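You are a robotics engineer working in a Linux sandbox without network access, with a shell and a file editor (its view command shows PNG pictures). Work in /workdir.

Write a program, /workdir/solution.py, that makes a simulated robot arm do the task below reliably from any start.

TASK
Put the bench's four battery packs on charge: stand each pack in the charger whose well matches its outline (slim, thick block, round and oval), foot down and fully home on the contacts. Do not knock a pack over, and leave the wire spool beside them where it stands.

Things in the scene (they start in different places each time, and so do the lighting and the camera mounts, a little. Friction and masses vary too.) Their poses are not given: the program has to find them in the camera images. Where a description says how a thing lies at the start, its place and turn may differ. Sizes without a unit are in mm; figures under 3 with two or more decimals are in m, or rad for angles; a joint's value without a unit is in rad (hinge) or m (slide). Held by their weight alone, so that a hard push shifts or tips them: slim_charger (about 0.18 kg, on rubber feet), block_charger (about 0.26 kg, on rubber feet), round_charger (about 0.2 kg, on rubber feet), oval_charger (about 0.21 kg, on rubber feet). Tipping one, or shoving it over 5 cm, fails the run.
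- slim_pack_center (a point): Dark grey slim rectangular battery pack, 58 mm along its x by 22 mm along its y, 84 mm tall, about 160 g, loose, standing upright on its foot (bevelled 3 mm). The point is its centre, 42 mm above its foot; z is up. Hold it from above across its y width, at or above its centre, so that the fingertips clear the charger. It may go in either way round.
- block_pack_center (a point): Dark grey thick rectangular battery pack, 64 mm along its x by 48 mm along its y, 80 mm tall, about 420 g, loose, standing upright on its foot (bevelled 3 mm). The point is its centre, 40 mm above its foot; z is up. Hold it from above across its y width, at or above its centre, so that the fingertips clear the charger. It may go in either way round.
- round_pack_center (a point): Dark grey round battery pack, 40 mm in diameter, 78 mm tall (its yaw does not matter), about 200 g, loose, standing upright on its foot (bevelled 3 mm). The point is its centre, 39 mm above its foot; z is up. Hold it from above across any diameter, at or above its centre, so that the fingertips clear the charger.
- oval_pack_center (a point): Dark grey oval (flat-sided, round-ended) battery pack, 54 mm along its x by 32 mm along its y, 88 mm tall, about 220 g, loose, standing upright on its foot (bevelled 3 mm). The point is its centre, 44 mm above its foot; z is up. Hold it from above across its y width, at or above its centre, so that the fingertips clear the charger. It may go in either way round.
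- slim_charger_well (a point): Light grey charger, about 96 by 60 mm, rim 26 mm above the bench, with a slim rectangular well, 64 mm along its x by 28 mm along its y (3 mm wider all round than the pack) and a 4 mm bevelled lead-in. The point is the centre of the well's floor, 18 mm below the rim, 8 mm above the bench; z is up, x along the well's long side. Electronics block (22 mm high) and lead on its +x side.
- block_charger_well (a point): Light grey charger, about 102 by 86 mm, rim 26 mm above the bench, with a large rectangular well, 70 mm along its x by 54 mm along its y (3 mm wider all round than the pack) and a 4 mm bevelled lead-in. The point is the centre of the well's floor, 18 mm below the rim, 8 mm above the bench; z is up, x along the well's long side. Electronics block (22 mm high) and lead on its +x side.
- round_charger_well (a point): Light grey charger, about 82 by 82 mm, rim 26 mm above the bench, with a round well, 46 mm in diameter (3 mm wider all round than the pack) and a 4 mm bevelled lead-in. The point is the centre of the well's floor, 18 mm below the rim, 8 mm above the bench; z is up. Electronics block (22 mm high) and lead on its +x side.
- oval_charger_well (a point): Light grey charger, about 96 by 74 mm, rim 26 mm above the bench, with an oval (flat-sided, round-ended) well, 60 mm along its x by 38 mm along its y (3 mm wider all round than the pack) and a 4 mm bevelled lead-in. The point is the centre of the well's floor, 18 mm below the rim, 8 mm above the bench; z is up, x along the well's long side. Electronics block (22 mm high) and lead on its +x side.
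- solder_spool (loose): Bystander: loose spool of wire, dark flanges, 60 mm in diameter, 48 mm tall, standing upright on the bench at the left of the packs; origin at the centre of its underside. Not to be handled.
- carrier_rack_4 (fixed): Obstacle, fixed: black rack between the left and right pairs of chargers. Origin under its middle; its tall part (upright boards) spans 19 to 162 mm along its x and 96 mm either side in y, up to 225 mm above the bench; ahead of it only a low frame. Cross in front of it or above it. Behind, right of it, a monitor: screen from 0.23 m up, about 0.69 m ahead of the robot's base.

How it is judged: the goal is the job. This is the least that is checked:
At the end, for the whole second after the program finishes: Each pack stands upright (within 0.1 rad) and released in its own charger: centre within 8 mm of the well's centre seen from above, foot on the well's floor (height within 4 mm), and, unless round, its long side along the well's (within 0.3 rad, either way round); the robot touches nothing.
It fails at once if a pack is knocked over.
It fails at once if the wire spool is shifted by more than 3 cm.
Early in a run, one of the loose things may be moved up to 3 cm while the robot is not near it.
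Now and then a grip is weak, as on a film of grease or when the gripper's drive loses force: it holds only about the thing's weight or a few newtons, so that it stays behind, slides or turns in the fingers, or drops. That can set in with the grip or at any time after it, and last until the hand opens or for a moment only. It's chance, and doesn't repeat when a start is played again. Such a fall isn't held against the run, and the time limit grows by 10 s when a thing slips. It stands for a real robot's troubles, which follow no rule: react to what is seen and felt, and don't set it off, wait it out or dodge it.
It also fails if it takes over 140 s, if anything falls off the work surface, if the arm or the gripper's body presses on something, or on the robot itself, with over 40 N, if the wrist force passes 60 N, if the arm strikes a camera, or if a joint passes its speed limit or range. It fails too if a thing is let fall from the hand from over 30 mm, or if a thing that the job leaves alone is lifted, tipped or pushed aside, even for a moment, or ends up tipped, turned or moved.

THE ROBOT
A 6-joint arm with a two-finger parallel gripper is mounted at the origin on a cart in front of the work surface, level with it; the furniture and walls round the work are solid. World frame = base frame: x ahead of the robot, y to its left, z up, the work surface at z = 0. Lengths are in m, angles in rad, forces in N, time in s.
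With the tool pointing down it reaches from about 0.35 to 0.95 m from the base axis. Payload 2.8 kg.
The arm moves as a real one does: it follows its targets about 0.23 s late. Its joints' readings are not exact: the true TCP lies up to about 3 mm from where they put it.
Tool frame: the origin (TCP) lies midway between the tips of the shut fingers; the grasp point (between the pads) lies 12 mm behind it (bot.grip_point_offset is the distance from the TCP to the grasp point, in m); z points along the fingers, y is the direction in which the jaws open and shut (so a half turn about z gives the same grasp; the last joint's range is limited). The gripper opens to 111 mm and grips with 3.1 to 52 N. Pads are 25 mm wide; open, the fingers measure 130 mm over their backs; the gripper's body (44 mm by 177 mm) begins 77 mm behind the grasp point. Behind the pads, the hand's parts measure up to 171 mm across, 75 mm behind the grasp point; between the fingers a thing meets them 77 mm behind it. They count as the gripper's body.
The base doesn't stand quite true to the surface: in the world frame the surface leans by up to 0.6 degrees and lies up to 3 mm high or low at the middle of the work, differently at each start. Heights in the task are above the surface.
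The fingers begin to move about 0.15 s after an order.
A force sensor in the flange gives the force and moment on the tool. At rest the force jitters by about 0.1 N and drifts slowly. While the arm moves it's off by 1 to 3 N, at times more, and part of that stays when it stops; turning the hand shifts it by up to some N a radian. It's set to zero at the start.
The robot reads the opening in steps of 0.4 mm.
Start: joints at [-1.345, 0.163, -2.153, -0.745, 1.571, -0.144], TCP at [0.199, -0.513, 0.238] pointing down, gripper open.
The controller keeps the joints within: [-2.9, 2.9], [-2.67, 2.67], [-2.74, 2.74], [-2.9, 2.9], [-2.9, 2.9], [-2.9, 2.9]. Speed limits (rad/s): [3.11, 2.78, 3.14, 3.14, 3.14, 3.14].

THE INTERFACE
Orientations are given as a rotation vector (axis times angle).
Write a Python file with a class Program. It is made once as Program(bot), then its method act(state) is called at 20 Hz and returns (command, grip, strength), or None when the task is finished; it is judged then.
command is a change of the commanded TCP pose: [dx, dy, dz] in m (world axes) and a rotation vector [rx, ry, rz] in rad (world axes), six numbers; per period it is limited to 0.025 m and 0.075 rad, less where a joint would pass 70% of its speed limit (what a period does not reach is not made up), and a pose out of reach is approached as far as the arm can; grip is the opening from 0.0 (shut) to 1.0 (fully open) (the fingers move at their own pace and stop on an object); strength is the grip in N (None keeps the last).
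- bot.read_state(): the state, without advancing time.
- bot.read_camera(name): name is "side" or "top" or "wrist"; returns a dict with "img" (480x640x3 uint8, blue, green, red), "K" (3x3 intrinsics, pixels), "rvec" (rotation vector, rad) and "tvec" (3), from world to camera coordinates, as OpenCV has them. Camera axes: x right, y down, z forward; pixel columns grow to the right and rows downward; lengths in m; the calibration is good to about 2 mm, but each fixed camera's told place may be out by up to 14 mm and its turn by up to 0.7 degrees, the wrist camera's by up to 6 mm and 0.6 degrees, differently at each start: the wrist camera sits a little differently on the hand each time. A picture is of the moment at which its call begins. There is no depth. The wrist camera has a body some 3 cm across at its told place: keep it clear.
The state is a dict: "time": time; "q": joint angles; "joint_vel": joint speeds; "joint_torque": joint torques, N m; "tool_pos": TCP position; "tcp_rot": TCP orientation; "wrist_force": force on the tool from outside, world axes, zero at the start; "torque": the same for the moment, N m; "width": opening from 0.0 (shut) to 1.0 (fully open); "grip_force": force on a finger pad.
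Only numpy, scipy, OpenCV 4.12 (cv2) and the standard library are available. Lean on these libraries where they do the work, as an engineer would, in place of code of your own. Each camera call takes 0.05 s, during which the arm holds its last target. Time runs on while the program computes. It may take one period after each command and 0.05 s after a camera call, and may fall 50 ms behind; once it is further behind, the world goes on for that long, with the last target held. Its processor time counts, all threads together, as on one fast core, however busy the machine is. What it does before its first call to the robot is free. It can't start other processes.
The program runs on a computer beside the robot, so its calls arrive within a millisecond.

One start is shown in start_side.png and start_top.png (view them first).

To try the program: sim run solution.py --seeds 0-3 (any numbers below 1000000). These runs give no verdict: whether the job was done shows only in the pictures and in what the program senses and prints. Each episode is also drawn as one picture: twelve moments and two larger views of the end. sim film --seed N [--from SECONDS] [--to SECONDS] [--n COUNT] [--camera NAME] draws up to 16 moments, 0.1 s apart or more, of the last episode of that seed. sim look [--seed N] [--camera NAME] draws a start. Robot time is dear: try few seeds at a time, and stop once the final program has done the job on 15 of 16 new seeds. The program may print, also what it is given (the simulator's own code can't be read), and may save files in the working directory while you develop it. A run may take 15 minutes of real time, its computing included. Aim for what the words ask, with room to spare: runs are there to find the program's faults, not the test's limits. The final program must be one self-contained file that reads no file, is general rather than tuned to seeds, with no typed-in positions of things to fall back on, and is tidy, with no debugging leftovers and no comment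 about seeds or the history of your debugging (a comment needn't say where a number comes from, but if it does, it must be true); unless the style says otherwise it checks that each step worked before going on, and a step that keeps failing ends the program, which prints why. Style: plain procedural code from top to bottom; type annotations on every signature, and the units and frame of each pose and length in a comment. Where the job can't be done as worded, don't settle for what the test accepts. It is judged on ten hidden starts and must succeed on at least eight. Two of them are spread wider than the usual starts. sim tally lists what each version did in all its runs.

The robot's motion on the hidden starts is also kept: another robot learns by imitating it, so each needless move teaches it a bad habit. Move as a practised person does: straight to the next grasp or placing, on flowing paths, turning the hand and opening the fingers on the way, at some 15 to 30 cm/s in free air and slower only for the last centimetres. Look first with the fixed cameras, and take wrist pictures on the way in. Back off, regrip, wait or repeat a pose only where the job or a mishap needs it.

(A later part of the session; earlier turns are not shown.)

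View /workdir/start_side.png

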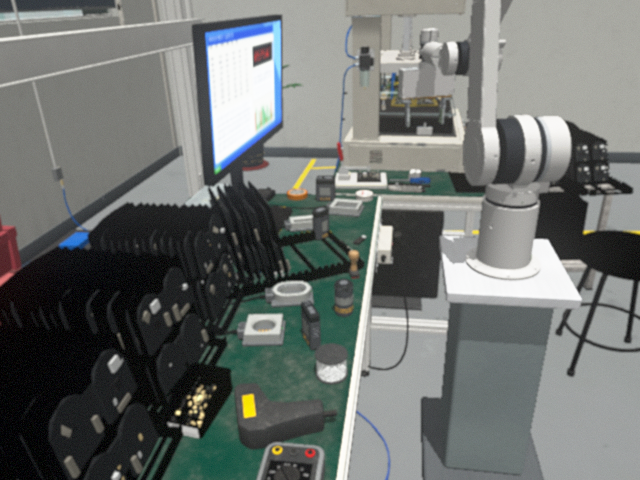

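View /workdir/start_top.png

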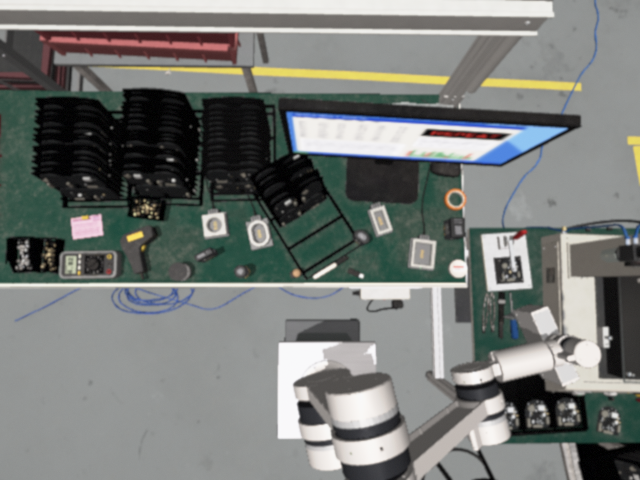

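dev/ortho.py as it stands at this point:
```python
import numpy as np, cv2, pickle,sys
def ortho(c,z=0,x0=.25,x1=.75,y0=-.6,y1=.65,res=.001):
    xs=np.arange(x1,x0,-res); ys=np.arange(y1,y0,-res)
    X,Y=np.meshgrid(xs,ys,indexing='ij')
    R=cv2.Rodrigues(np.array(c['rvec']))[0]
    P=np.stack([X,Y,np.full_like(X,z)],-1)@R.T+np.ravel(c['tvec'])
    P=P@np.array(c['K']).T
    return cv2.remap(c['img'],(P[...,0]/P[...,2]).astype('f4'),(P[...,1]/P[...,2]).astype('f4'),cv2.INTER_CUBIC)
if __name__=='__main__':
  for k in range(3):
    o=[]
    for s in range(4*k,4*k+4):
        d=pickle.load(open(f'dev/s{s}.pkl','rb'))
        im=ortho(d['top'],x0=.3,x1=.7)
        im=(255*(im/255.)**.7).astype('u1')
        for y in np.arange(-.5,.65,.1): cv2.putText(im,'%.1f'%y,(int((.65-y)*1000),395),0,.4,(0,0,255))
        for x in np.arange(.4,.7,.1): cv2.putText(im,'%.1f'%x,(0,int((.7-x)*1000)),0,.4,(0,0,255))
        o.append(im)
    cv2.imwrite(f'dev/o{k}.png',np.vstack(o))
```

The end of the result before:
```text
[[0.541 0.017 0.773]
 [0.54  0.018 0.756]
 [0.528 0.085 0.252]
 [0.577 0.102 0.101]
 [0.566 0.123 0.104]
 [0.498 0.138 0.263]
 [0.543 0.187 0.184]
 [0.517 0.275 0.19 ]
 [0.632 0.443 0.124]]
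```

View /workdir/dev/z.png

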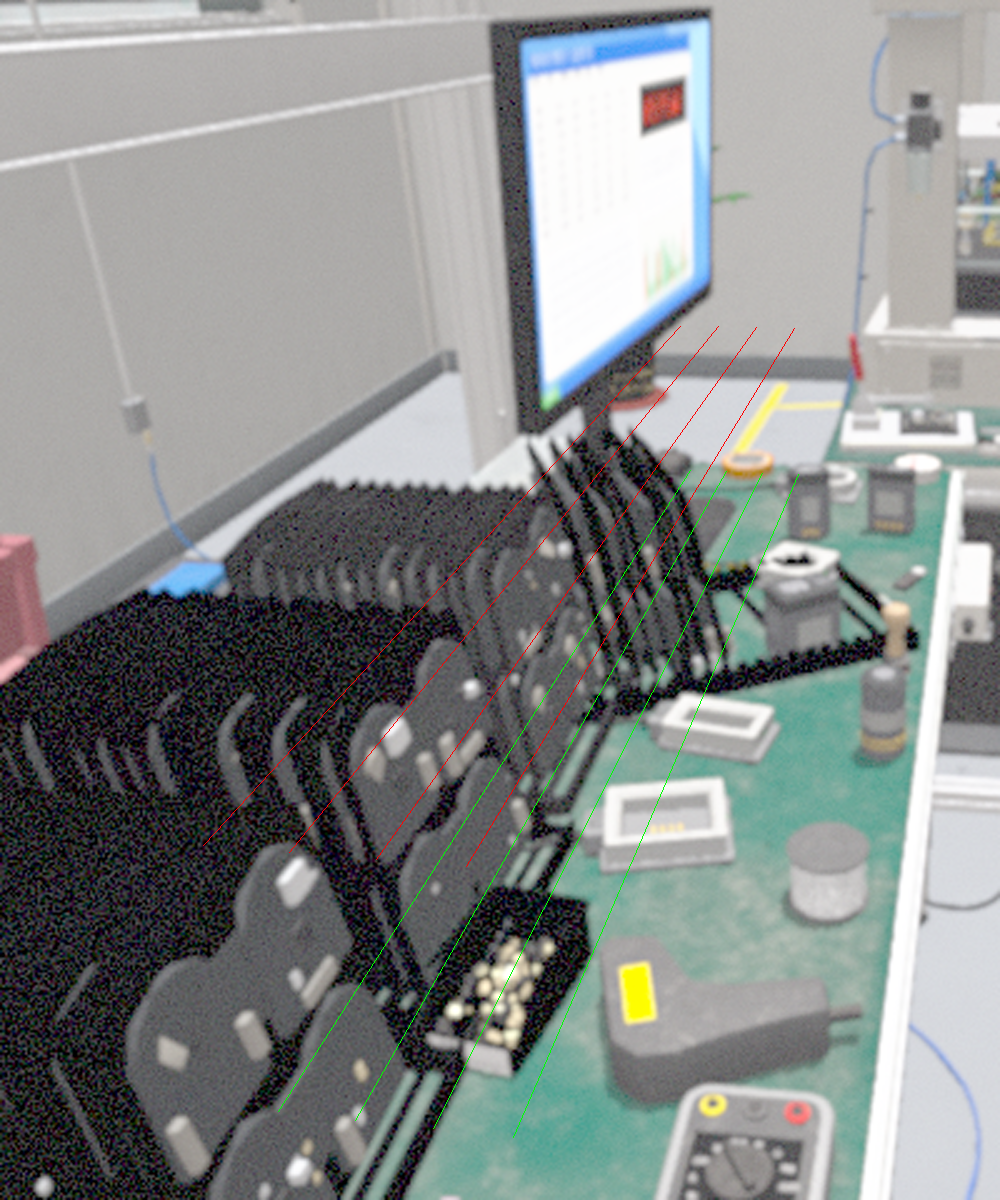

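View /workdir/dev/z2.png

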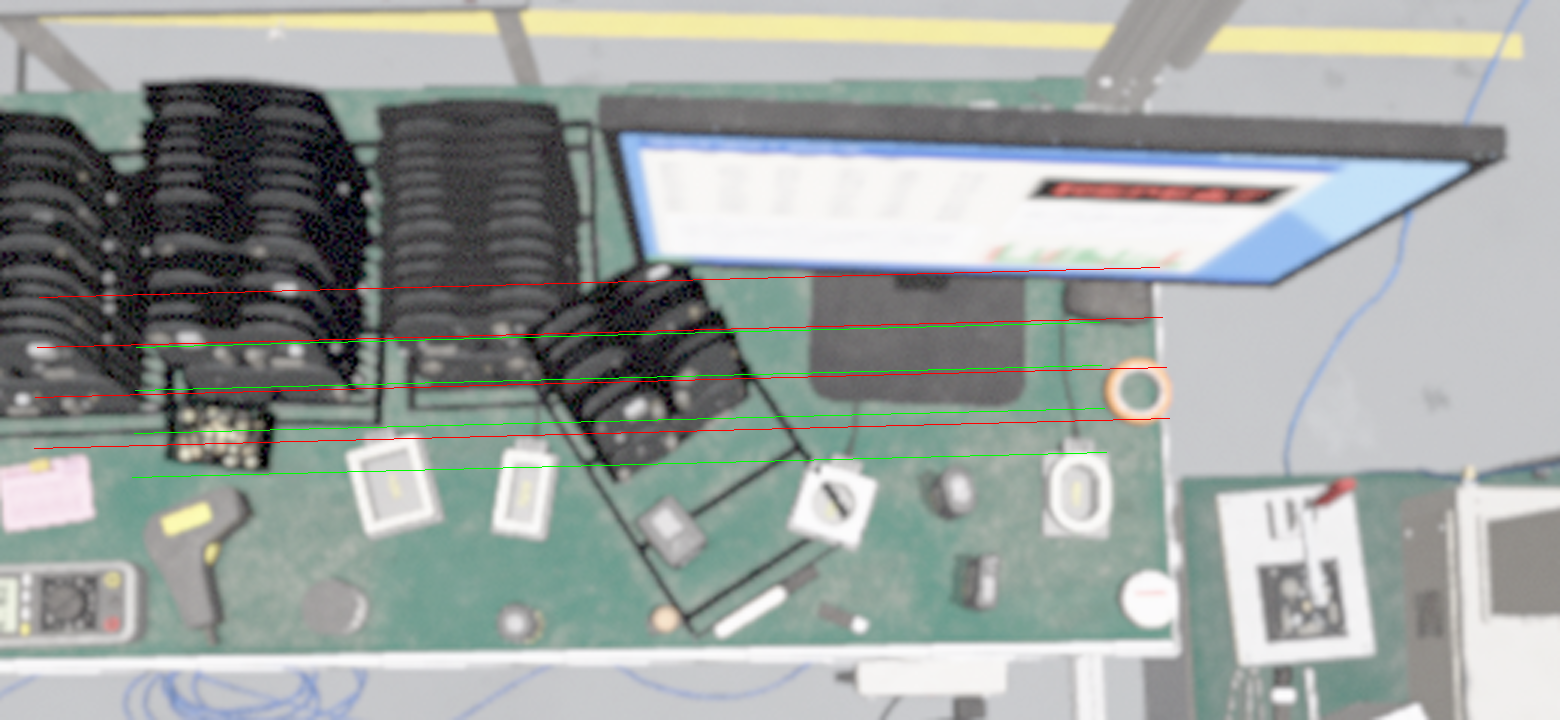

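```bash
cd /workdir; cat > dev/z.py <<'E'
import pickle,cv2,numpy as np,sys
sys.path.insert(0,'dev')
from ortho import ortho
D={s:pickle.load(open(f'dev/sv{s}.pkl','rb')) for s in (5,11)}
def o(s,i,x,y,z,r=.08):
    im=ortho(D[s][1][i][1],z,x-r,x+r,y-r,y+r,1/3000)[:480,:480].copy()
    for k in range(0,480,30): cv2.line(im,(k,0),(k,8),(0,0,255));cv2.line(im,(0,k),(8,k),(0,0,255))
    return im
L=[(11,14,.515,.48,.026),(11,14,.54,.35,.026),(11,7,.51,-.08,.026),(11,5,.51,-.21,.026),(5,5,.5,-.33,.026),(5,14,.53,.41,.026),(5,14,.51,.27,.026),(5,7,.49,-.07,.026),(11,5,.505,-.345,.08),(5,7,.495,-.195,.088),(11,12,.4,.29,.084),(11,12,.425,.175,.078)]
ims=[o(*l) for l in L]
cv2.imwrite('dev/z.png',np.vstack([np.hstack(ims[i:i+4]) for i in (0,4,8)]))
ims=[]
for s in (1,2,4,6,10,11):
    d=pickle.load(open(f'dev/s{s}.pkl','rb'))
    im=ortho(d['top'],.08,.3,.65,-.55,.65,.0015).astype('f4')
    b,g,r=cv2.split(im); gr=(g-(r+b)/2)/(g+10)
    ims.append(np.hstack([im,cv2.cvtColor(np.clip(128+gr*1000,0,255),8)]).astype('u1'))
    print(s,np.percentile(im.reshape(-1,3),[2,10,50,90,99],axis=0).round().tolist())
cv2.imwrite('dev/z2.png',np.vstack(ims))
E
python3 dev/z.py
```

View /workdir/dev/z.png

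View /workdir/dev/z2.png

```text
1 [[9.0, 9.0, 9.0], [36.0, 37.0, 35.0], [73.0, 85.0, 63.0], [173.0, 185.0, 194.0], [236.0, 243.0, 247.0]]
2 [[14.0, 15.0, 13.0], [37.0, 40.0, 34.0], [71.0, 81.0, 60.0], [184.0, 190.0, 196.0], [231.0, 238.0, 242.0]]
4 [[9.0, 9.0, 8.0], [35.0, 35.0, 34.0], [84.0, 96.0, 69.0], [189.0, 194.0, 199.0], [243.0, 244.0, 246.0]]
6 [[26.0, 26.0, 24.0], [49.0, 50.0, 46.0], [89.0, 98.0, 74.0], [193.0, 194.0, 202.0], [240.0, 240.0, 243.0]]
10 [[26.0, 25.0, 24.0], [45.0, 45.0, 43.0], [76.0, 85.0, 65.0], [176.0, 182.0, 190.0], [243.0, 244.0, 246.0]]
11 [[7.0, 6.0, 6.0], [32.0, 32.0, 28.0], [68.0, 77.0, 55.0], [163.0, 166.0, 172.0], [233.0, 234.0, 237.0]]
```

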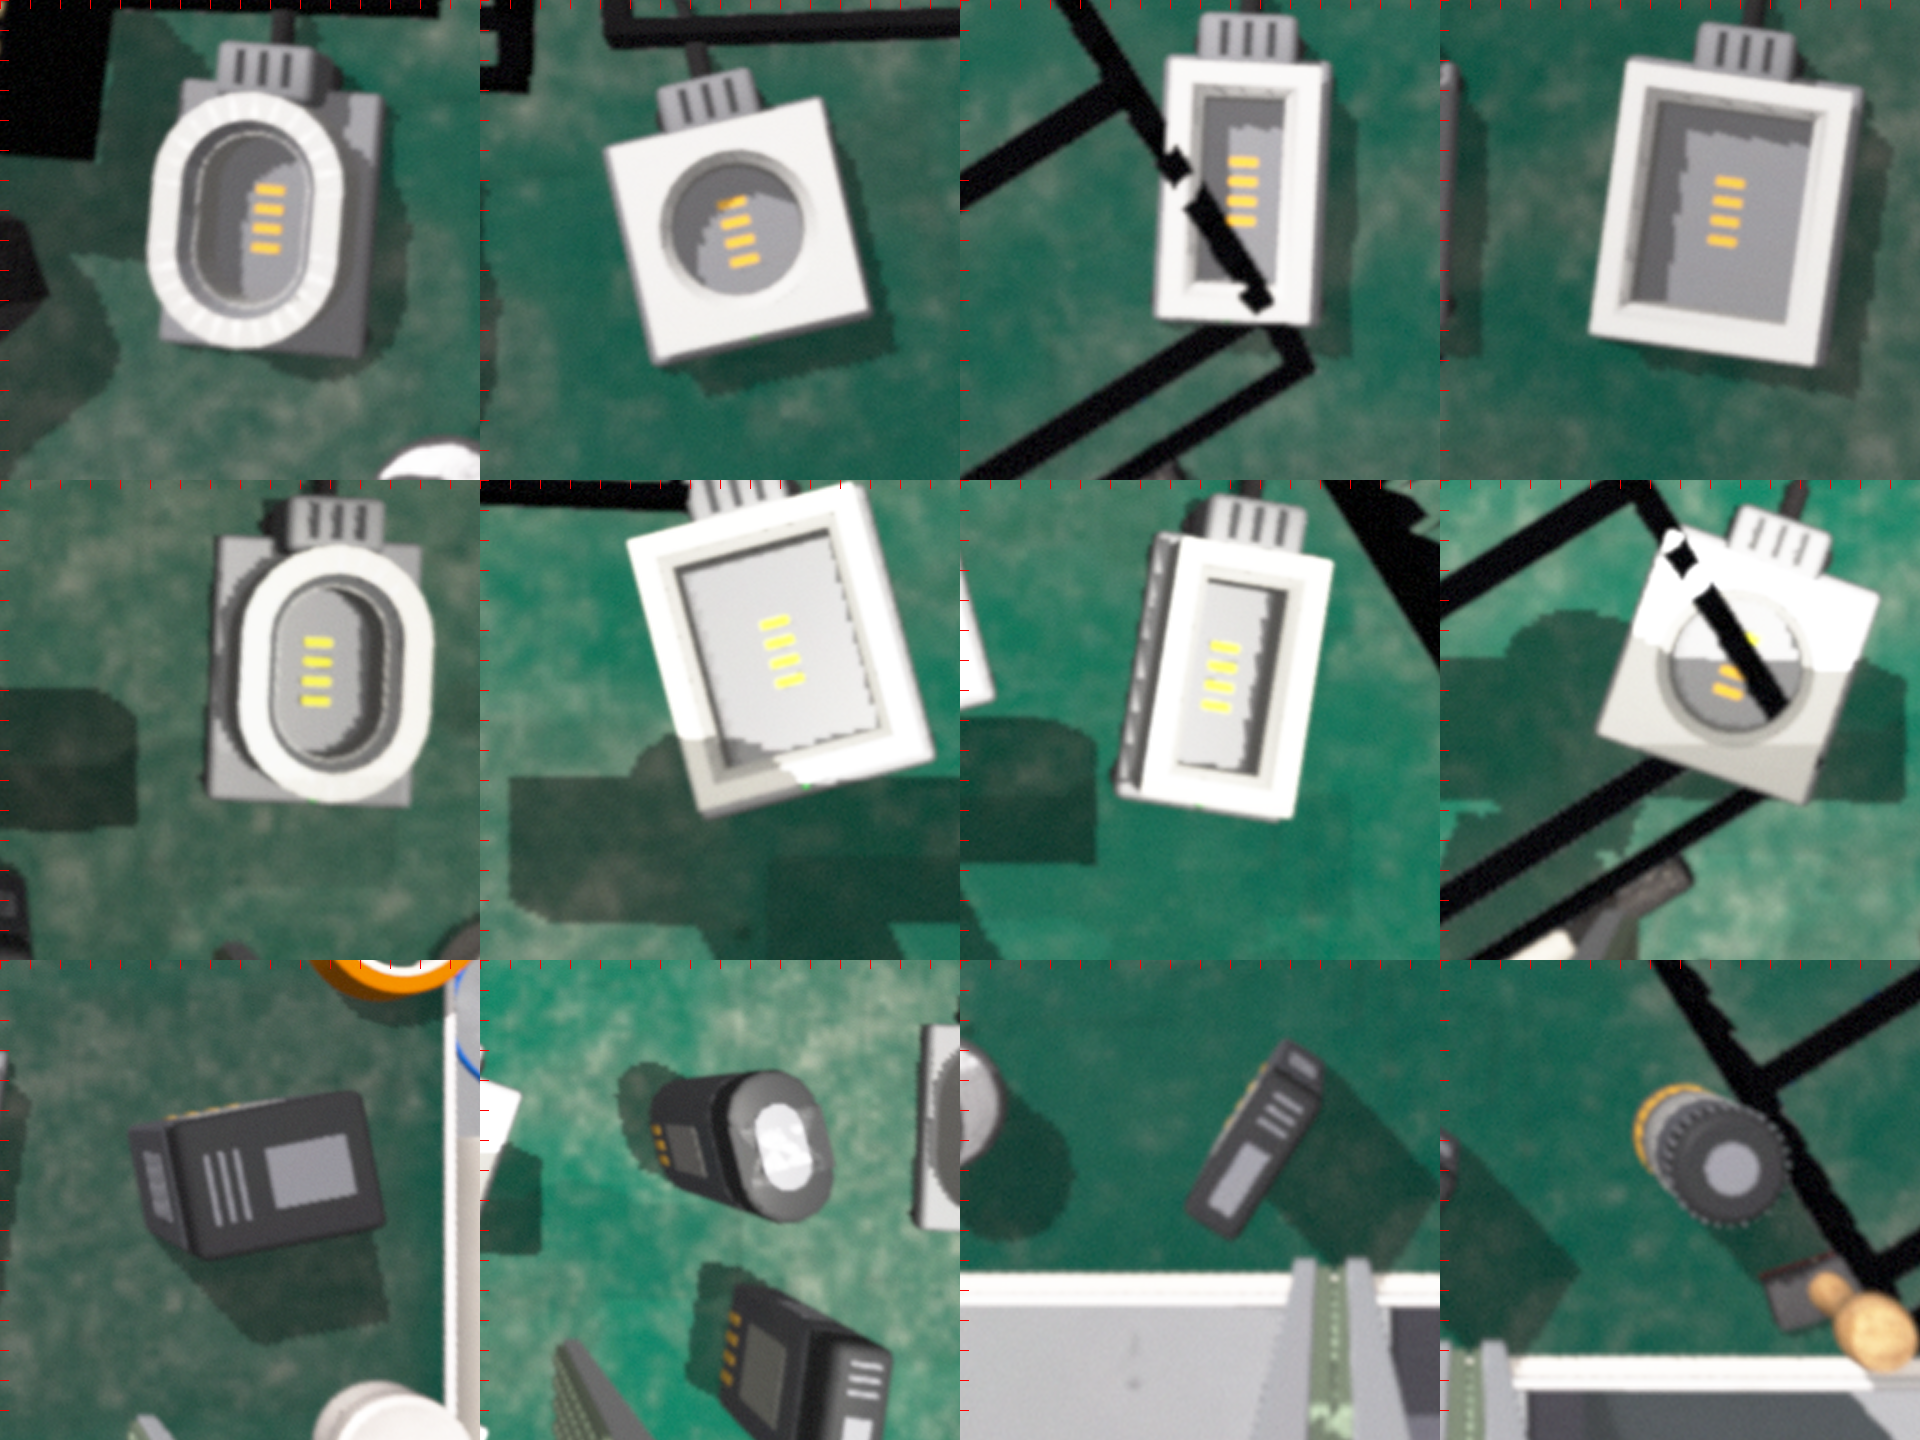

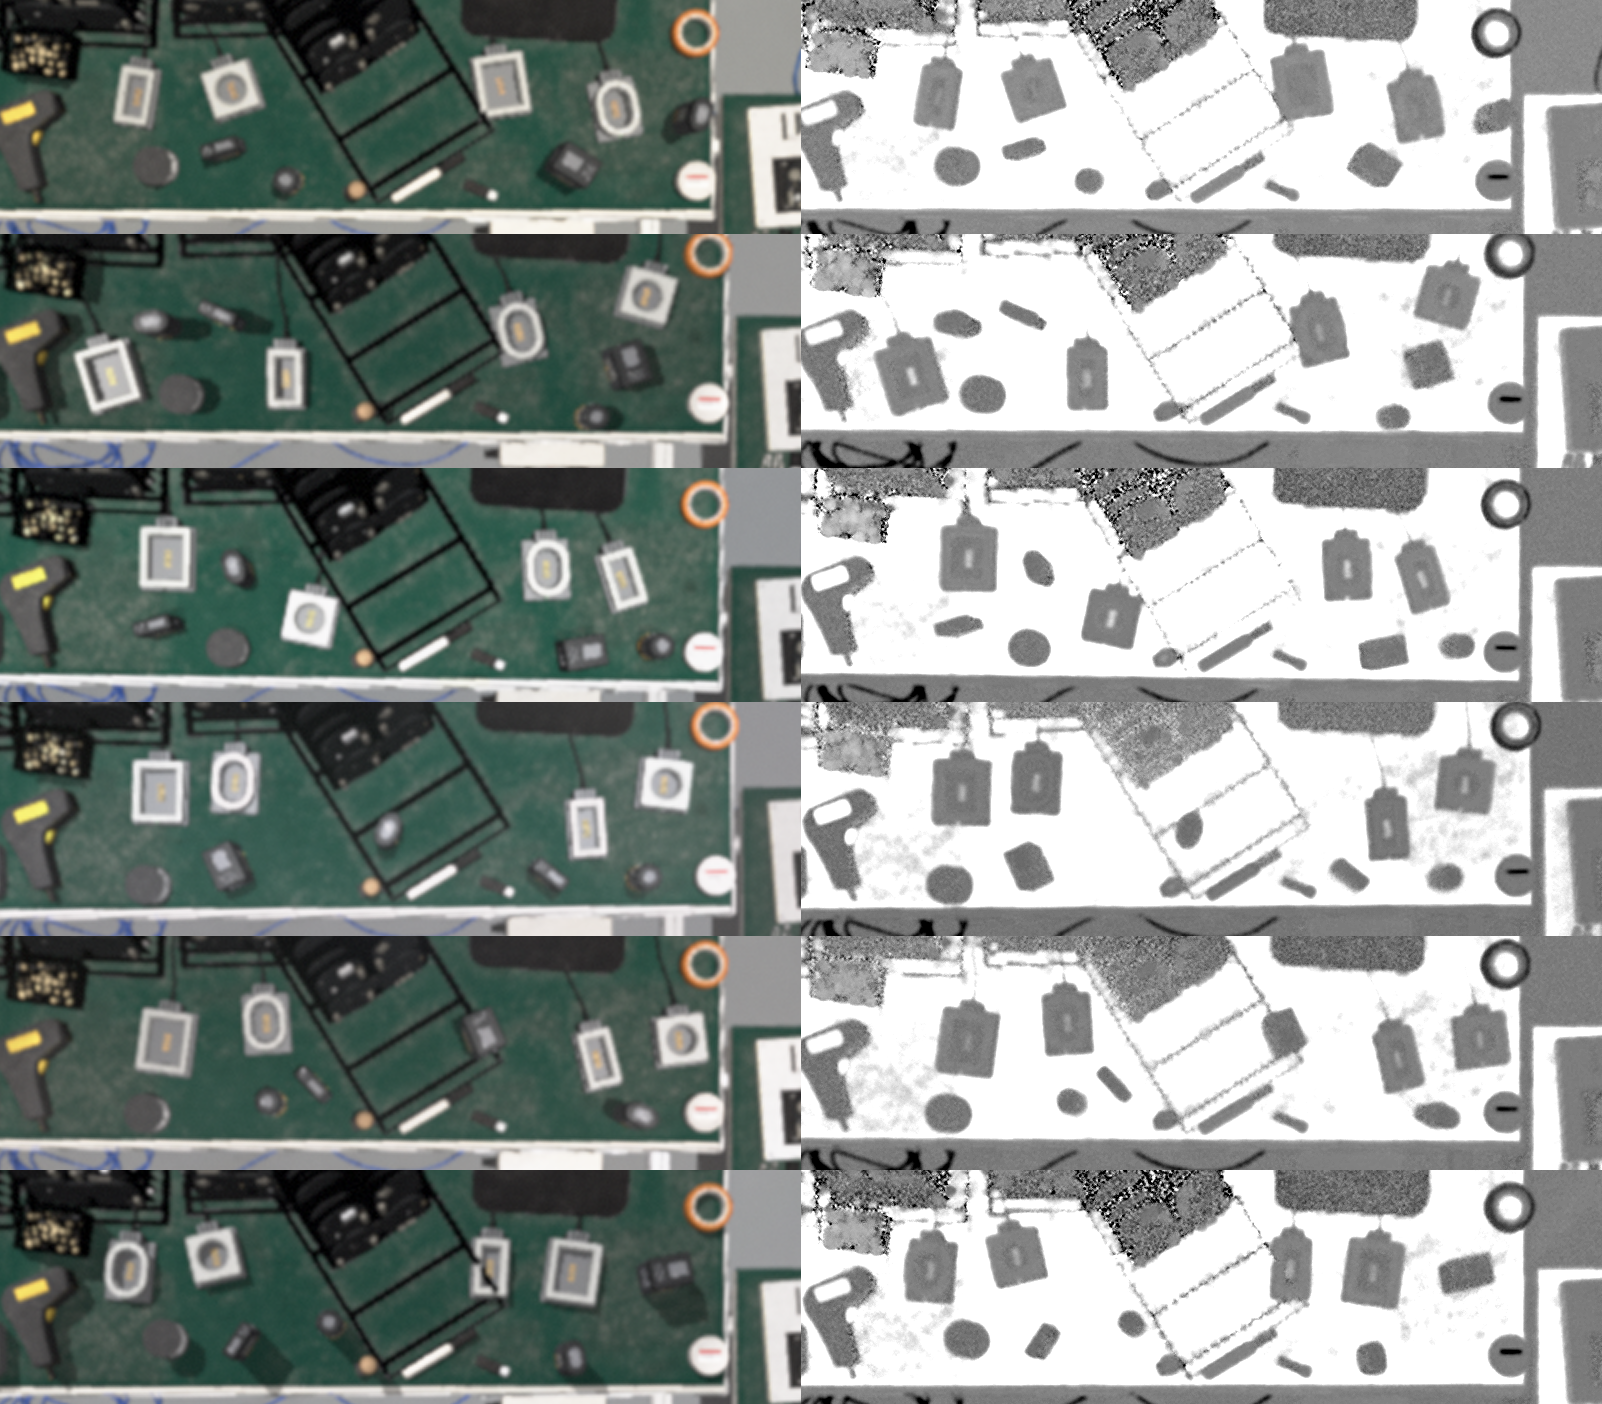

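```bash
cd /workdir; cat > dev/part1.py <<'E'
"""Put four battery packs into their chargers.

The top camera gives the layout.  Wrist pictures taken on the way in refine the pack and the
charger that the hand is heading for, and watch the pack while it is carried.

Units: m, rad, s, N.  World frame: the robot's base, x ahead, y left, z up.  Tool frame: origin
between the fingertips, z along the fingers, y across the jaws, x towards the wrist camera.
A pose is a 4x4 matrix that maps a thing's own frame into the frame named beside it.  The own
frame of a pack, a charger or the spool has its origin under its middle, z up, x along its length.
"""
import itertools
from collections.abc import Callable, Generator
from dataclasses import dataclass, field
from typing import Any

import cv2
import numpy as np
from scipy.ndimage import gaussian_filter1d, maximum_filter
from scipy.optimize import linear_sum_assignment
from scipy.spatial.transform import Rotation

cv2.setNumThreads(1)

Array = np.ndarray

# Pack length, width, height and corner radius, m.
PACK_SIZE = {"slim": (0.058, 0.022, 0.084, 0.002), "block": (0.064, 0.048, 0.080, 0.002),
             "round": (0.040, 0.040, 0.078, 0.020), "oval": (0.054, 0.032, 0.088, 0.016)}
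# Length and width of a charger's base plate, then length, width and corner radius of its rim, m.
CHARGER_SIZE = {"slim": (0.096, 0.060, 0.088, 0.052, 0.0), "block": (0.102, 0.086, 0.094, 0.078, 0.0),
                "round": (0.082, 0.082, 0.074, 0.074, 0.0), "oval": (0.092, 0.070, 0.084, 0.062, 0.031)}
KINDS = tuple(PACK_SIZE)
WELL_FLOOR, RIM_HEIGHT = 0.008, 0.026  # m above the bench
JAW_SPAN = 0.111  # m, fully open
PAD = (0.025, 0.003, 0.042)  # m, a pad's size along tool x, y and z
WORK_AREA = ((0.30, 0.80), (-0.55, 0.70))  # m, world x and y searched in the top picture
MAP_CELL = 0.003  # m per cell of the map of the work area


# ---------------------------------------------------------------- geometry

def make_pose(position: Any = (0.0, 0.0, 0.0), rotvec: Any = (0.0, 0.0, 0.0)) -> Array:
    """Pose from a position (m) and a rotation vector (rad), both in the outer frame."""
    pose = np.eye(4)
    pose[:3, :3] = cv2.Rodrigues(np.array(rotvec, float))[0]
    pose[:3, 3] = np.ravel(position)
    return pose


def transform(pose: Array, points: Array) -> Array:
    """Points (m) of a pose's own frame, in its outer frame."""
    return points @ pose[:3, :3].T + pose[:3, 3]


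def nudge(pose: Array, change: Array) -> Array:
    """Pose shifted by change[:3] (m) and turned about its origin by change[3:] (rad), outer axes."""
    moved = make_pose(pose[:3, 3] + change[:3], change[3:])
    moved[:3, :3] = moved[:3, :3] @ pose[:3, :3]
    return moved


def difference(pose: Array, start: Array) -> Array:
    """The change (m, rad, outer axes) that nudges start into pose."""
    turn = Rotation.from_matrix(pose[:3, :3] @ start[:3, :3].T).as_rotvec()
    return np.r_[pose[:3, 3] - start[:3, 3], turn]


def heading(pose: Array) -> float:
    """Direction of a world pose's x axis seen from above, rad."""
    return float(np.arctan2(pose[1, 0], pose[0, 0]))


def wrap(angle: float, period: float = 2 * np.pi) -> float:
    """Angle (rad) brought within half a period of zero."""
    return (angle + period / 2) % period - period / 2


def ramp(value: Any, zero_at: float, one_at: float) -> Any:
    return np.clip((value - zero_at) / (one_at - zero_at), 0.0, 1.0)


def prism(length: float, width: float, radius: float, bottom: float, top: float) -> Array:
    """Vertices (m, own frame) of an upright prism on a centred rectangle with rounded corners."""
    outline = []
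    for quarter, (sx, sy) in enumerate(((1, 1), (-1, 1), (-1, -1), (1, -1))):
        for angle in (quarter + np.linspace(0, 1, 7 if radius > 0.005 else 2)) * np.pi / 2:
            outline.append((sx * (length / 2 - radius) + radius * np.cos(angle),
                            sy * (width / 2 - radius) + radius * np.sin(angle)))
    return np.array([(x, y, z) for z in (bottom, top) for x, y in outline])


# ---------------------------------------------------------------- what things look like

def not_mat(bgr: Array) -> Array:
    """1 for grey pixels, 0 for the bench's green mat."""
    blue, green, red = bgr[..., 0], bgr[..., 1], bgr[..., 2]
    return ramp((green - (red + blue) / 2) / (green + 10), 0.10, 0.03)


def dark_grey(bgr: Array) -> Array:
    return not_mat(bgr) * ramp(bgr[..., 1], 165, 120) * ramp(bgr[..., 1], 8, 18)


def light_grey(bgr: Array) -> Array:
    return not_mat(bgr) * ramp(bgr[..., 1], 35, 75)


def olive(bgr: Array) -> Array:
    """1 for the colour of the finger pads."""
    blue, green, red = bgr[..., 0], bgr[..., 1], bgr[..., 2]
    return ramp((green - 0.6 * blue - 0.4 * red) / (green + 10), 0.04, 0.12)


@dataclass
class Shape:
    parts: list[Array]  # vertices of convex parts, m, own frame
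    colour: Callable[[Array], Array]
    height: float  # m
    reach: float  # m, from the own z axis to the farthest vertex
    period: float  # rad of yaw after which it looks the same; 0 if round


def pack_shape(length: float, width: float, height: float, radius: float) -> Shape:
    """Shape of a pack of the given size (m), with bevelled foot and top."""
    body = prism(length, width, radius, 0.003, height - 0.002)
    ends = prism(length - 0.005, width - 0.005, max(radius - 0.0025, 0.0), 0.0, height)
    return Shape([np.vstack([body, ends])], dark_grey, height,
                 np.hypot(body[:, 0], body[:, 1]).max(), 0.0 if length == width else np.pi)


def charger_shape(length: float, width: float, rim_length: float, rim_width: float,
                  rim_radius: float) -> Shape:
    """Shape of a charger of the given size (m): base plate and the walls of the well."""
    parts = [prism(length, width, 0.0, 0.002, WELL_FLOOR),
             prism(rim_length, rim_width, rim_radius, WELL_FLOOR, RIM_HEIGHT)]
    return Shape(parts, light_grey, RIM_HEIGHT, np.hypot(length, width) / 2,
                 np.pi / 2 if length == width else np.pi)


def pads_shape(opening: float) -> Shape:
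    """The two finger pads in the tool frame, at an opening in m."""
    pad = prism(PAD[0], PAD[1], 0.0, -PAD[2], 0.0)
    parts = [pad + (0.0, side * (opening + PAD[1]) / 2, 0.0) for side in (-1, 1)]
    return Shape(parts, olive, 0.0, opening / 2, np.pi)


def hand_parts(opening: float) -> list[Array]:
    """Convex covers of the fingers and the gripper's body (m, tool frame) at an opening in m."""
    parts = [prism(0.046, 0.180, 0.0, -0.120, -0.086)]
    for side in (-1, 1):
        tip = prism(0.027, 0.011, 0.0, -0.002, 0.001) + (0.0, side * (opening / 2 + 0.0045), 0.0)
        root = prism(0.029, 0.020, 0.0, -0.086, -0.070) + (0.0, side * (opening / 2 + 0.009), 0.0)
        slide = prism(0.031, 0.040, 0.0, -0.086, -0.070) + (0.0, side * (opening / 2 + 0.020), 0.0)
        parts += [np.vstack([tip, root]), slide]
    return parts


PACK_SHAPE = {kind: pack_shape(*size) for kind, size in PACK_SIZE.items()}
CHARGER_SHAPE = {kind: charger_shape(*size) for kind, size in CHARGER_SIZE.items()}
SPOOL_SHAPE = pack_shape(0.060, 0.060, 0.048, 0.030)


# ---------------------------------------------------------------- finding things in a picture

@dataclass
class View:
    image: Array  # blue, green, red
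    lens: Array  # 3x3 intrinsics, pixels
    camera: Array  # pose of the camera in the frame in which things are located
    clear: Array  # 1 where the picture is not covered by the hand or its load


def make_view(shot: dict[str, Any]) -> View:
    """View in the world frame from a camera's picture and its told pose."""
    camera = np.linalg.inv(make_pose(shot["tvec"], np.ravel(shot["rvec"])))
    return View(shot["img"], np.array(shot["K"]), camera, np.ones(shot["img"].shape[:2], np.uint8))


def project(view: View, points: Array) -> Array:
    """Pixels of points given in m in the view's frame."""
    rays = (points - view.camera[:3, 3]) @ view.camera[:3, :3] @ view.lens.T
    return rays[..., :2] / np.maximum(rays[..., 2:], 0.01)


def fill_hull(canvas: Array, pixels: Array, value: float) -> None:
    hull = cv2.convexHull(np.round(pixels * 16).astype(np.int32))
    cv2.fillConvexPoly(canvas, hull, value, shift=4)


def plan_view(view: View, corner: Array, cells: tuple[int, int], cell: float) -> tuple[Array, Array]:
    """The picture and its clear mask on a level grid from corner (m, world): rows x, columns y."""
    grid = np.array([[0.0, cell, corner[0]], [cell, 0.0, corner[1]], [0.0, 0.0, corner[2]], [0, 0, 1]])
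    homography = view.lens @ np.linalg.inv(view.camera)[:3] @ grid
    flags = cv2.INTER_LINEAR | cv2.WARP_INVERSE_MAP
    image, clear = (cv2.warpPerspective(layer, homography, cells[::-1], flags=flags)
                    for layer in (view.image, view.clear))
    return image.astype(np.float32), clear.astype(np.float32)


def search(view: View, shape: Shape, near: Array, radius: float, yaws: Array) -> tuple[float, Array]:
    """Best match (1 is perfect) of a standing shape's silhouette, and its world pose.

    The shape's origin is sought within radius (m) of near (m, world) at the given yaws (rad).
    """
    cell, border = 0.002, 4
    eye = view.camera[:3, 3]
    top = near + (0.0, 0.0, shape.height)
    outlines = []
    for yaw in yaws:
        parts = [transform(make_pose(near, (0.0, 0.0, yaw)), part) - eye for part in shape.parts]
        outlines.append([(eye + rays * (top[2] - eye[2]) / rays[:, 2:] - top)[:, :2] / cell for rays in parts])
    extent = np.vstack([part for outline in outlines for part in outline])
    low = np.floor(extent.min(axis=0)).astype(int) - border - 1
    size = np.ceil(extent.max(axis=0)).astype(int) + border + 2 - low
    slack = round(radius / cell)
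    image, clear = plan_view(view, top + np.r_[low - slack, 0] * cell, tuple(size + 2 * slack), cell)
    evidence = ((shape.colour(image) - 0.5) * clear).astype(np.float32)
    disc = cv2.getStructuringElement(cv2.MORPH_ELLIPSE, (2 * border + 1, 2 * border + 1))
    best = (-1.0, make_pose(near))
    for yaw, outline in zip(yaws, outlines):
        body = np.zeros(size, np.uint8)
        for part in outline:
            fill_hull(body, (part - low)[:, ::-1], 1)
        inside, outside = body - cv2.erode(body, disc), cv2.dilate(body, disc) - body
        template = (inside / inside.sum() - outside / outside.sum()).astype(np.float32)
        _, score, _, (column, row) = cv2.minMaxLoc(cv2.matchTemplate(evidence, template, cv2.TM_CCORR))
        if score > best[0]:
            best = (score, make_pose(near + np.array([row - slack, column - slack, 0]) * cell, (0, 0, yaw)))
    return best


def all_yaws(shape: Shape) -> Array:
    """Yaws (rad) that cover every look of a shape."""
    return np.arange(-shape.period / 2, shape.period / 2, np.pi / 15) if shape.period else np.zeros(1)


def silhouette(view: View, shape: Shape, pose: Array) -> tuple[Array, Array]:
    """Points along a shape's outline (m, own frame) and their outward normals in the picture."""
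    corners = [project(view, transform(pose, part)).astype(np.float32) for part in shape.parts]
    rings = [cv2.convexHull(pixels, returnPoints=False).ravel() for pixels in corners]
    points, normals = [], []
    for index, (part, pixels, ring) in enumerate(zip(shape.parts, corners, rings)):
        ring = np.r_[ring, ring[0]]
        sides = np.diff(pixels[ring], axis=0)
        lengths = np.linalg.norm(sides, axis=1) + 1e-6
        run = np.r_[0.0, np.cumsum(lengths)]
        stations = (np.arange(80) + 0.5) / 80 * run[-1]
        own = np.column_stack([np.interp(stations, run, part[ring, axis]) for axis in range(3)])
        along = (sides / lengths[:, None])[np.searchsorted(run, stations) - 1]
        outer = np.ones(len(own), bool)
        for other in set(range(len(rings))) - {index}:
            hull = corners[other][rings[other]]
            outer &= [cv2.pointPolygonTest(hull, tuple(pixel), False) < 0
                      for pixel in project(view, transform(pose, own))]
        points.append(own[outer])
        normals.append(np.column_stack([along[:, 1], -along[:, 0]])[outer])
    return np.vstack(points), np.vstack(normals)


def find_edges(view: View, shape: Shape, pixels: Array, normals: Array,
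               span: int) -> tuple[Array, Array, Array]:
    """Offset (pixels) of the shape's edge along each normal, whether it was found, and if in sight."""
    steps = np.arange(-span - 3, span + 4)
    lines = (pixels[:, None] + steps[None, :, None] * normals[:, None]).astype(np.float32)
    profile = cv2.remap(view.image, lines, None, cv2.INTER_LINEAR).astype(np.float32)
    in_sight = cv2.remap(view.clear, lines, None, cv2.INTER_NEAREST)[:, span:span + 7].all(axis=1)
    colour = shape.colour(profile)
    change = np.linalg.norm(profile[:, 3:-1] - profile[:, 1:-3], axis=2)
    leaving = np.maximum(colour[:, :-4] - colour[:, 4:], 0.0)
    rating = np.sqrt(change) * leaving * np.exp(-0.5 * (steps[2:-2] / span) ** 2)
    rows, best = np.arange(len(pixels)), rating[:, 1:-1].argmax(axis=1) + 1
    before, peak, after = (change[rows, best + shift] for shift in (-1, 0, 1))
    fine = np.clip((after - before) / np.maximum(2 * (2 * peak - before - after), 1e-3), -1, 1)
    return steps[2:-2][best] + fine, in_sight & (leaving[rows, best] > 0.4), in_sight


@dataclass
class Fit:
    pose: Array  # in the view's frame
    spread: Array  # 6x6 covariance of a nudge of the pose, m and rad
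    support: float  # share of the outline in sight that lies on a matching edge
    sight: float  # share of the outline that is in sight


def fit_outline(view: View, shape: Shape, prior: Array, spread: Array, spans: tuple[int, ...]) -> Fit:
    """Pull a prior pose (view's frame) onto the picture's edges, searching spans pixels in turn."""
    pose, weight = prior, np.linalg.inv(spread)
    for span in spans:
        points, normals = silhouette(view, shape, pose)
        pixels = project(view, transform(pose, points))
        offsets, found, in_sight = find_edges(view, shape, pixels, normals, span)
        slopes = np.column_stack([
            ((project(view, transform(nudge(pose, step), points)) - pixels) * normals).sum(axis=1) / 1e-4
            for step in np.eye(6) * 1e-4])
        pull, step = weight @ difference(prior, pose), np.zeros(6)
        for tolerance in (span, span / 2, span / 4):
            trust = found / (1 + ((offsets - slopes @ step) / tolerance) ** 2) ** 2 / 3.0 ** 2
            certainty = weight + slopes.T @ (slopes * trust[:, None])
            step = np.linalg.solve(certainty, pull + slopes.T @ (trust * offsets))
        pose = nudge(pose, step)
    matched = found & (np.abs(offsets - slopes @ step) < 1.5)
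    return Fit(pose, np.linalg.inv(certainty), matched.sum() / max(in_sight.sum(), 1), in_sight.mean())


def variances(*deviations: float) -> Array:
    """Diagonal covariance of a nudge from its six standard deviations (m, rad)."""
    return np.diag(np.square(deviations))


# ---------------------------------------------------------------- the layout, from the top camera

class TaskError(Exception):
    """A step has failed for good."""


def map_cells(points: Array) -> Array:
    """Row and column in the map of the work area of points given in m, world."""
    return (points[..., :2] - np.array(WORK_AREA)[:, 0]) / MAP_CELL


def bench_map(view: View, height: float) -> Array:
    """The work area's colours as seen at a height in m above the bench."""
    low, high = np.array(WORK_AREA).T
    cells = tuple(np.round((high - low) / MAP_CELL).astype(int))
    return plan_view(view, np.r_[low, height], cells, MAP_CELL)[0]


def find_furniture(view: View) -> Array:
    """Map of the distance (m) to the racks and the monitor's stand: dark and larger than any pack."""
    image = cv2.GaussianBlur(bench_map(view, 0.0), (0, 0), 1.0)
    dark = ((not_mat(image) > 0.5) & (image[..., 1] < 90)).astype(np.uint8)
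    dark = cv2.morphologyEx(dark, cv2.MORPH_OPEN, np.ones((5, 5), np.uint8))
    dark = cv2.morphologyEx(dark, cv2.MORPH_CLOSE, np.ones((5, 5), np.uint8))
    disc = cv2.getStructuringElement(cv2.MORPH_ELLIPSE, (27, 27))
    large = cv2.dilate(cv2.morphologyEx(dark, cv2.MORPH_OPEN, disc), np.ones((13, 13), np.uint8)) & dark
    return cv2.distanceTransform(1 - large, cv2.DIST_L2, 5) * MAP_CELL


def find_things(view: View, shapes: list[Shape], furniture: Array) -> list[Array]:
    """World pose of one of each of some shapes of the same colour."""
    size = np.mean([shape.reach for shape in shapes]) / MAP_CELL
    colour = shapes[0].colour(bench_map(view, shapes[0].height / 2)) * (furniture > 0)
    blobs = cv2.GaussianBlur(colour, (0, 0), 0.5 * size) - cv2.GaussianBlur(colour, (0, 0), size)
    peaks = np.argwhere((blobs == maximum_filter(blobs, round(2 * size))) & (blobs > 0.08))
    peaks = peaks[np.argsort(-blobs[tuple(peaks.T)])][:16]
    places = np.c_[peaks * MAP_CELL + np.array(WORK_AREA)[:, 0], np.zeros(len(peaks))]
    matches = [[search(view, shape, place, 0.016, all_yaws(shape)) for place in places] for shape in shapes]
    scores = np.array([[score for score, _ in row] for row in matches])
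    rows, columns = linear_sum_assignment(scores, maximize=True)
    DEBUG.append((scores, columns, places))
    if len(rows) < len(shapes) or scores[rows, columns].min() < 0.35:
        raise TaskError("the top camera does not show all the packs and chargers")
    return [matches[row][column][1] for row, column in zip(rows, columns)]
DEBUG=[]
E
cat > dev/t1.py <<'E'
import sys,pickle,time;sys.path.insert(0,'dev')
from part1 import *
import part1
np.set_printoptions(precision=2,suppress=True,linewidth=200)
ims=[]
for s in range(12):
    v=make_view(pickle.load(open(f'dev/s{s}.pkl','rb'))['top']); t=time.process_time()
    F=find_furniture(v)
    sh=list(PACK_SHAPE.values())+[SPOOL_SHAPE]; P=find_things(v,sh,F); sc=list(CHARGER_SHAPE.values()); C=find_things(v,sc,F)
    print(s,round(time.process_time()-t,2))
    for sco,col,pl in DEBUG[-2:]:
        o=sco.copy();o[:,col]=0
        print('  own',sco[np.arange(len(col)),col],'distr',o.max(1),'cross',(sco[:,col]-np.eye(len(col))).max(1),len(pl))
    im=cv2.resize(v.image,None,fx=2,fy=2,interpolation=cv2.INTER_CUBIC)
    for k,(a,p) in enumerate(zip(sh+sc,P+C)):
        q=project(v,transform(p,silhouette(v,a,p)[0]))*2+.5
        for u in q[::2]: cv2.circle(im,tuple(u.round().astype(int).tolist()),0,[(0,0,255),(255,100,0),(0,255,255),(255,0,255),(255,255,255)][k%5],-1)
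    c=np.argwhere((F>0)&(F<.004))*MAP_CELL+np.array(WORK_AREA)[:,0]
    for u in project(v,np.c_[c,np.zeros(len(c))])*2: cv2.circle(im,tuple(u.round().astype(int).tolist()),0,(0,255,0),-1)
    ims.append(im[300:590,220:1000])
cv2.imwrite('dev/z.png',np.vstack([np.hstack(ims[i:i+2]) for i in range(0,12,2)]))
E
OMP_NUM_THREADS=1 python3 dev/t1.py
```

View /workdir/dev/z.png

```text
0 1.88
  own [0.59 0.62 0.63 0.7  0.82] distr [0.49 0.4  0.47 0.5  0.4 ] cross [0.6  0.49 0.62 0.73 0.59] 16
  own [0.71 0.79 0.74 0.63] distr [0.42 0.42 0.34 0.35] cross [0.53 0.55 0.51 0.52] 16
1 1.93
  own [0.54 0.57 0.5  0.67 0.7 ] distr [0.53 0.44 0.47 0.5  0.37] cross [0.56 0.44 0.62 0.74 0.58] 16
  own [0.71 0.66 0.71 0.63] distr [0.41 0.41 0.35 0.35] cross [0.55 0.49 0.56 0.53] 16
2 2.02
  own [0.61 0.76 0.61 0.65 0.79] distr [0.51 0.42 0.43 0.46 0.41] cross [0.55 0.47 0.6  0.74 0.56] 16
  own [0.67 0.72 0.67 0.62] distr [0.45 0.4  0.35 0.4 ] cross [0.53 0.6  0.52 0.5 ] 16
3 1.86
  own [0.68 0.61 0.71 0.45 0.84] distr [0.51 0.43 0.36 0.42 0.37] cross [0.55 0.46 0.51 0.75 0.49] 16
  own [0.74 0.5  0.67 0.66] distr [0.41 0.41 0.39 0.41] cross [0.54 0.58 0.51 0.52] 14
4 1.81
  own [0.58 0.51 0.61 0.52 0.64] distr [0.54 0.38 0.44 0.47 0.35] cross [0.53 0.45 0.53 0.74 0.41] 16
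  own [0.75 0.67 0.76 0.69] distr [0.41 0.42 0.38 0.41] cross [0.5  0.49 0.61 0.5 ] 13
5 2.01
  own [0.53 0.68 0.65 0.51 0.75] distr [0.47 0.37 0.48 0.46 0.34] cross [0.58 0.45 0.48 0.66 0.52] 16
  own [0.71 0.71 0.77 0.67] distr [0.36 0.37 0.33 0.42] cross [0.54 0.54 0.63 0.51] 16
6 2.04
  own [0.71 0.63 0.72 0.43 0.77] distr [0.53 0.36 0.37 0.4  0.34] cross [0.51 0.45 0.46 0.63 0.45] 16
  own [0.7  0.67 0.66 0.63] distr [0.4  0.41 0.34 0.4 ] cross [0.49 0.62 0.55 0.57] 16
7 1.5
  own [0.66 0.58 0.71 0.52 0.8 ] distr [0.5  0.43 0.54 0.47 0.36] cross [0.54 0.46 0.53 0.79 0.53] 16
  own [0.67 0.67 0.73 0.61] distr [0.39 0.35 0.35 0.35] cross [0.5  0.54 0.6  0.49] 16
8 1.8
  own [0.45 0.67 0.61 0.53 0.79] distr [0.45 0.36 0.37 0.44 0.38] cross [0.52 0.46 0.55 0.75 0.39] 16
  own [0.7  0.69 0.69 0.67] distr [0.37 0.35 0.33 0.41] cross [0.52 0.53 0.56 0.51] 15
9 1.65
  own [0.58 0.71 0.55 0.66 0.77] distr [0.53 0.42 0.41 0.45 0.36] cross [0.54 0.47 0.61 0.75 0.41] 16
  own [0.7  0.68 0.7  0.63] distr [0.38 0.37 0.34 0.36] cross [0.54 0.53 0.59 0.52] 14
10 1.89
  own [0.56 0.7  0.57 0.77 0.77] distr [0.51 0.37 0.41 0.47 0.35] cross [0.56 0.45 0.63 0.68 0.47] 16
  own [0.68 0.78 0.69 0.71] distr [0.41 0.41 0.31 0.41] cross [0.54 0.58 0.58 0.51] 16
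11 1.6
  own [0.56 0.69 0.6  0.53 0.82] distr [0.48 0.44 0.44 0.47 0.42] cross [0.56 0.46 0.55 0.73 0.49] 16
  own [0.67 0.73 0.74 0.68] distr [0.38 0.35 0.33 0.35] cross [0.51 0.47 0.52 0.54] 16
```

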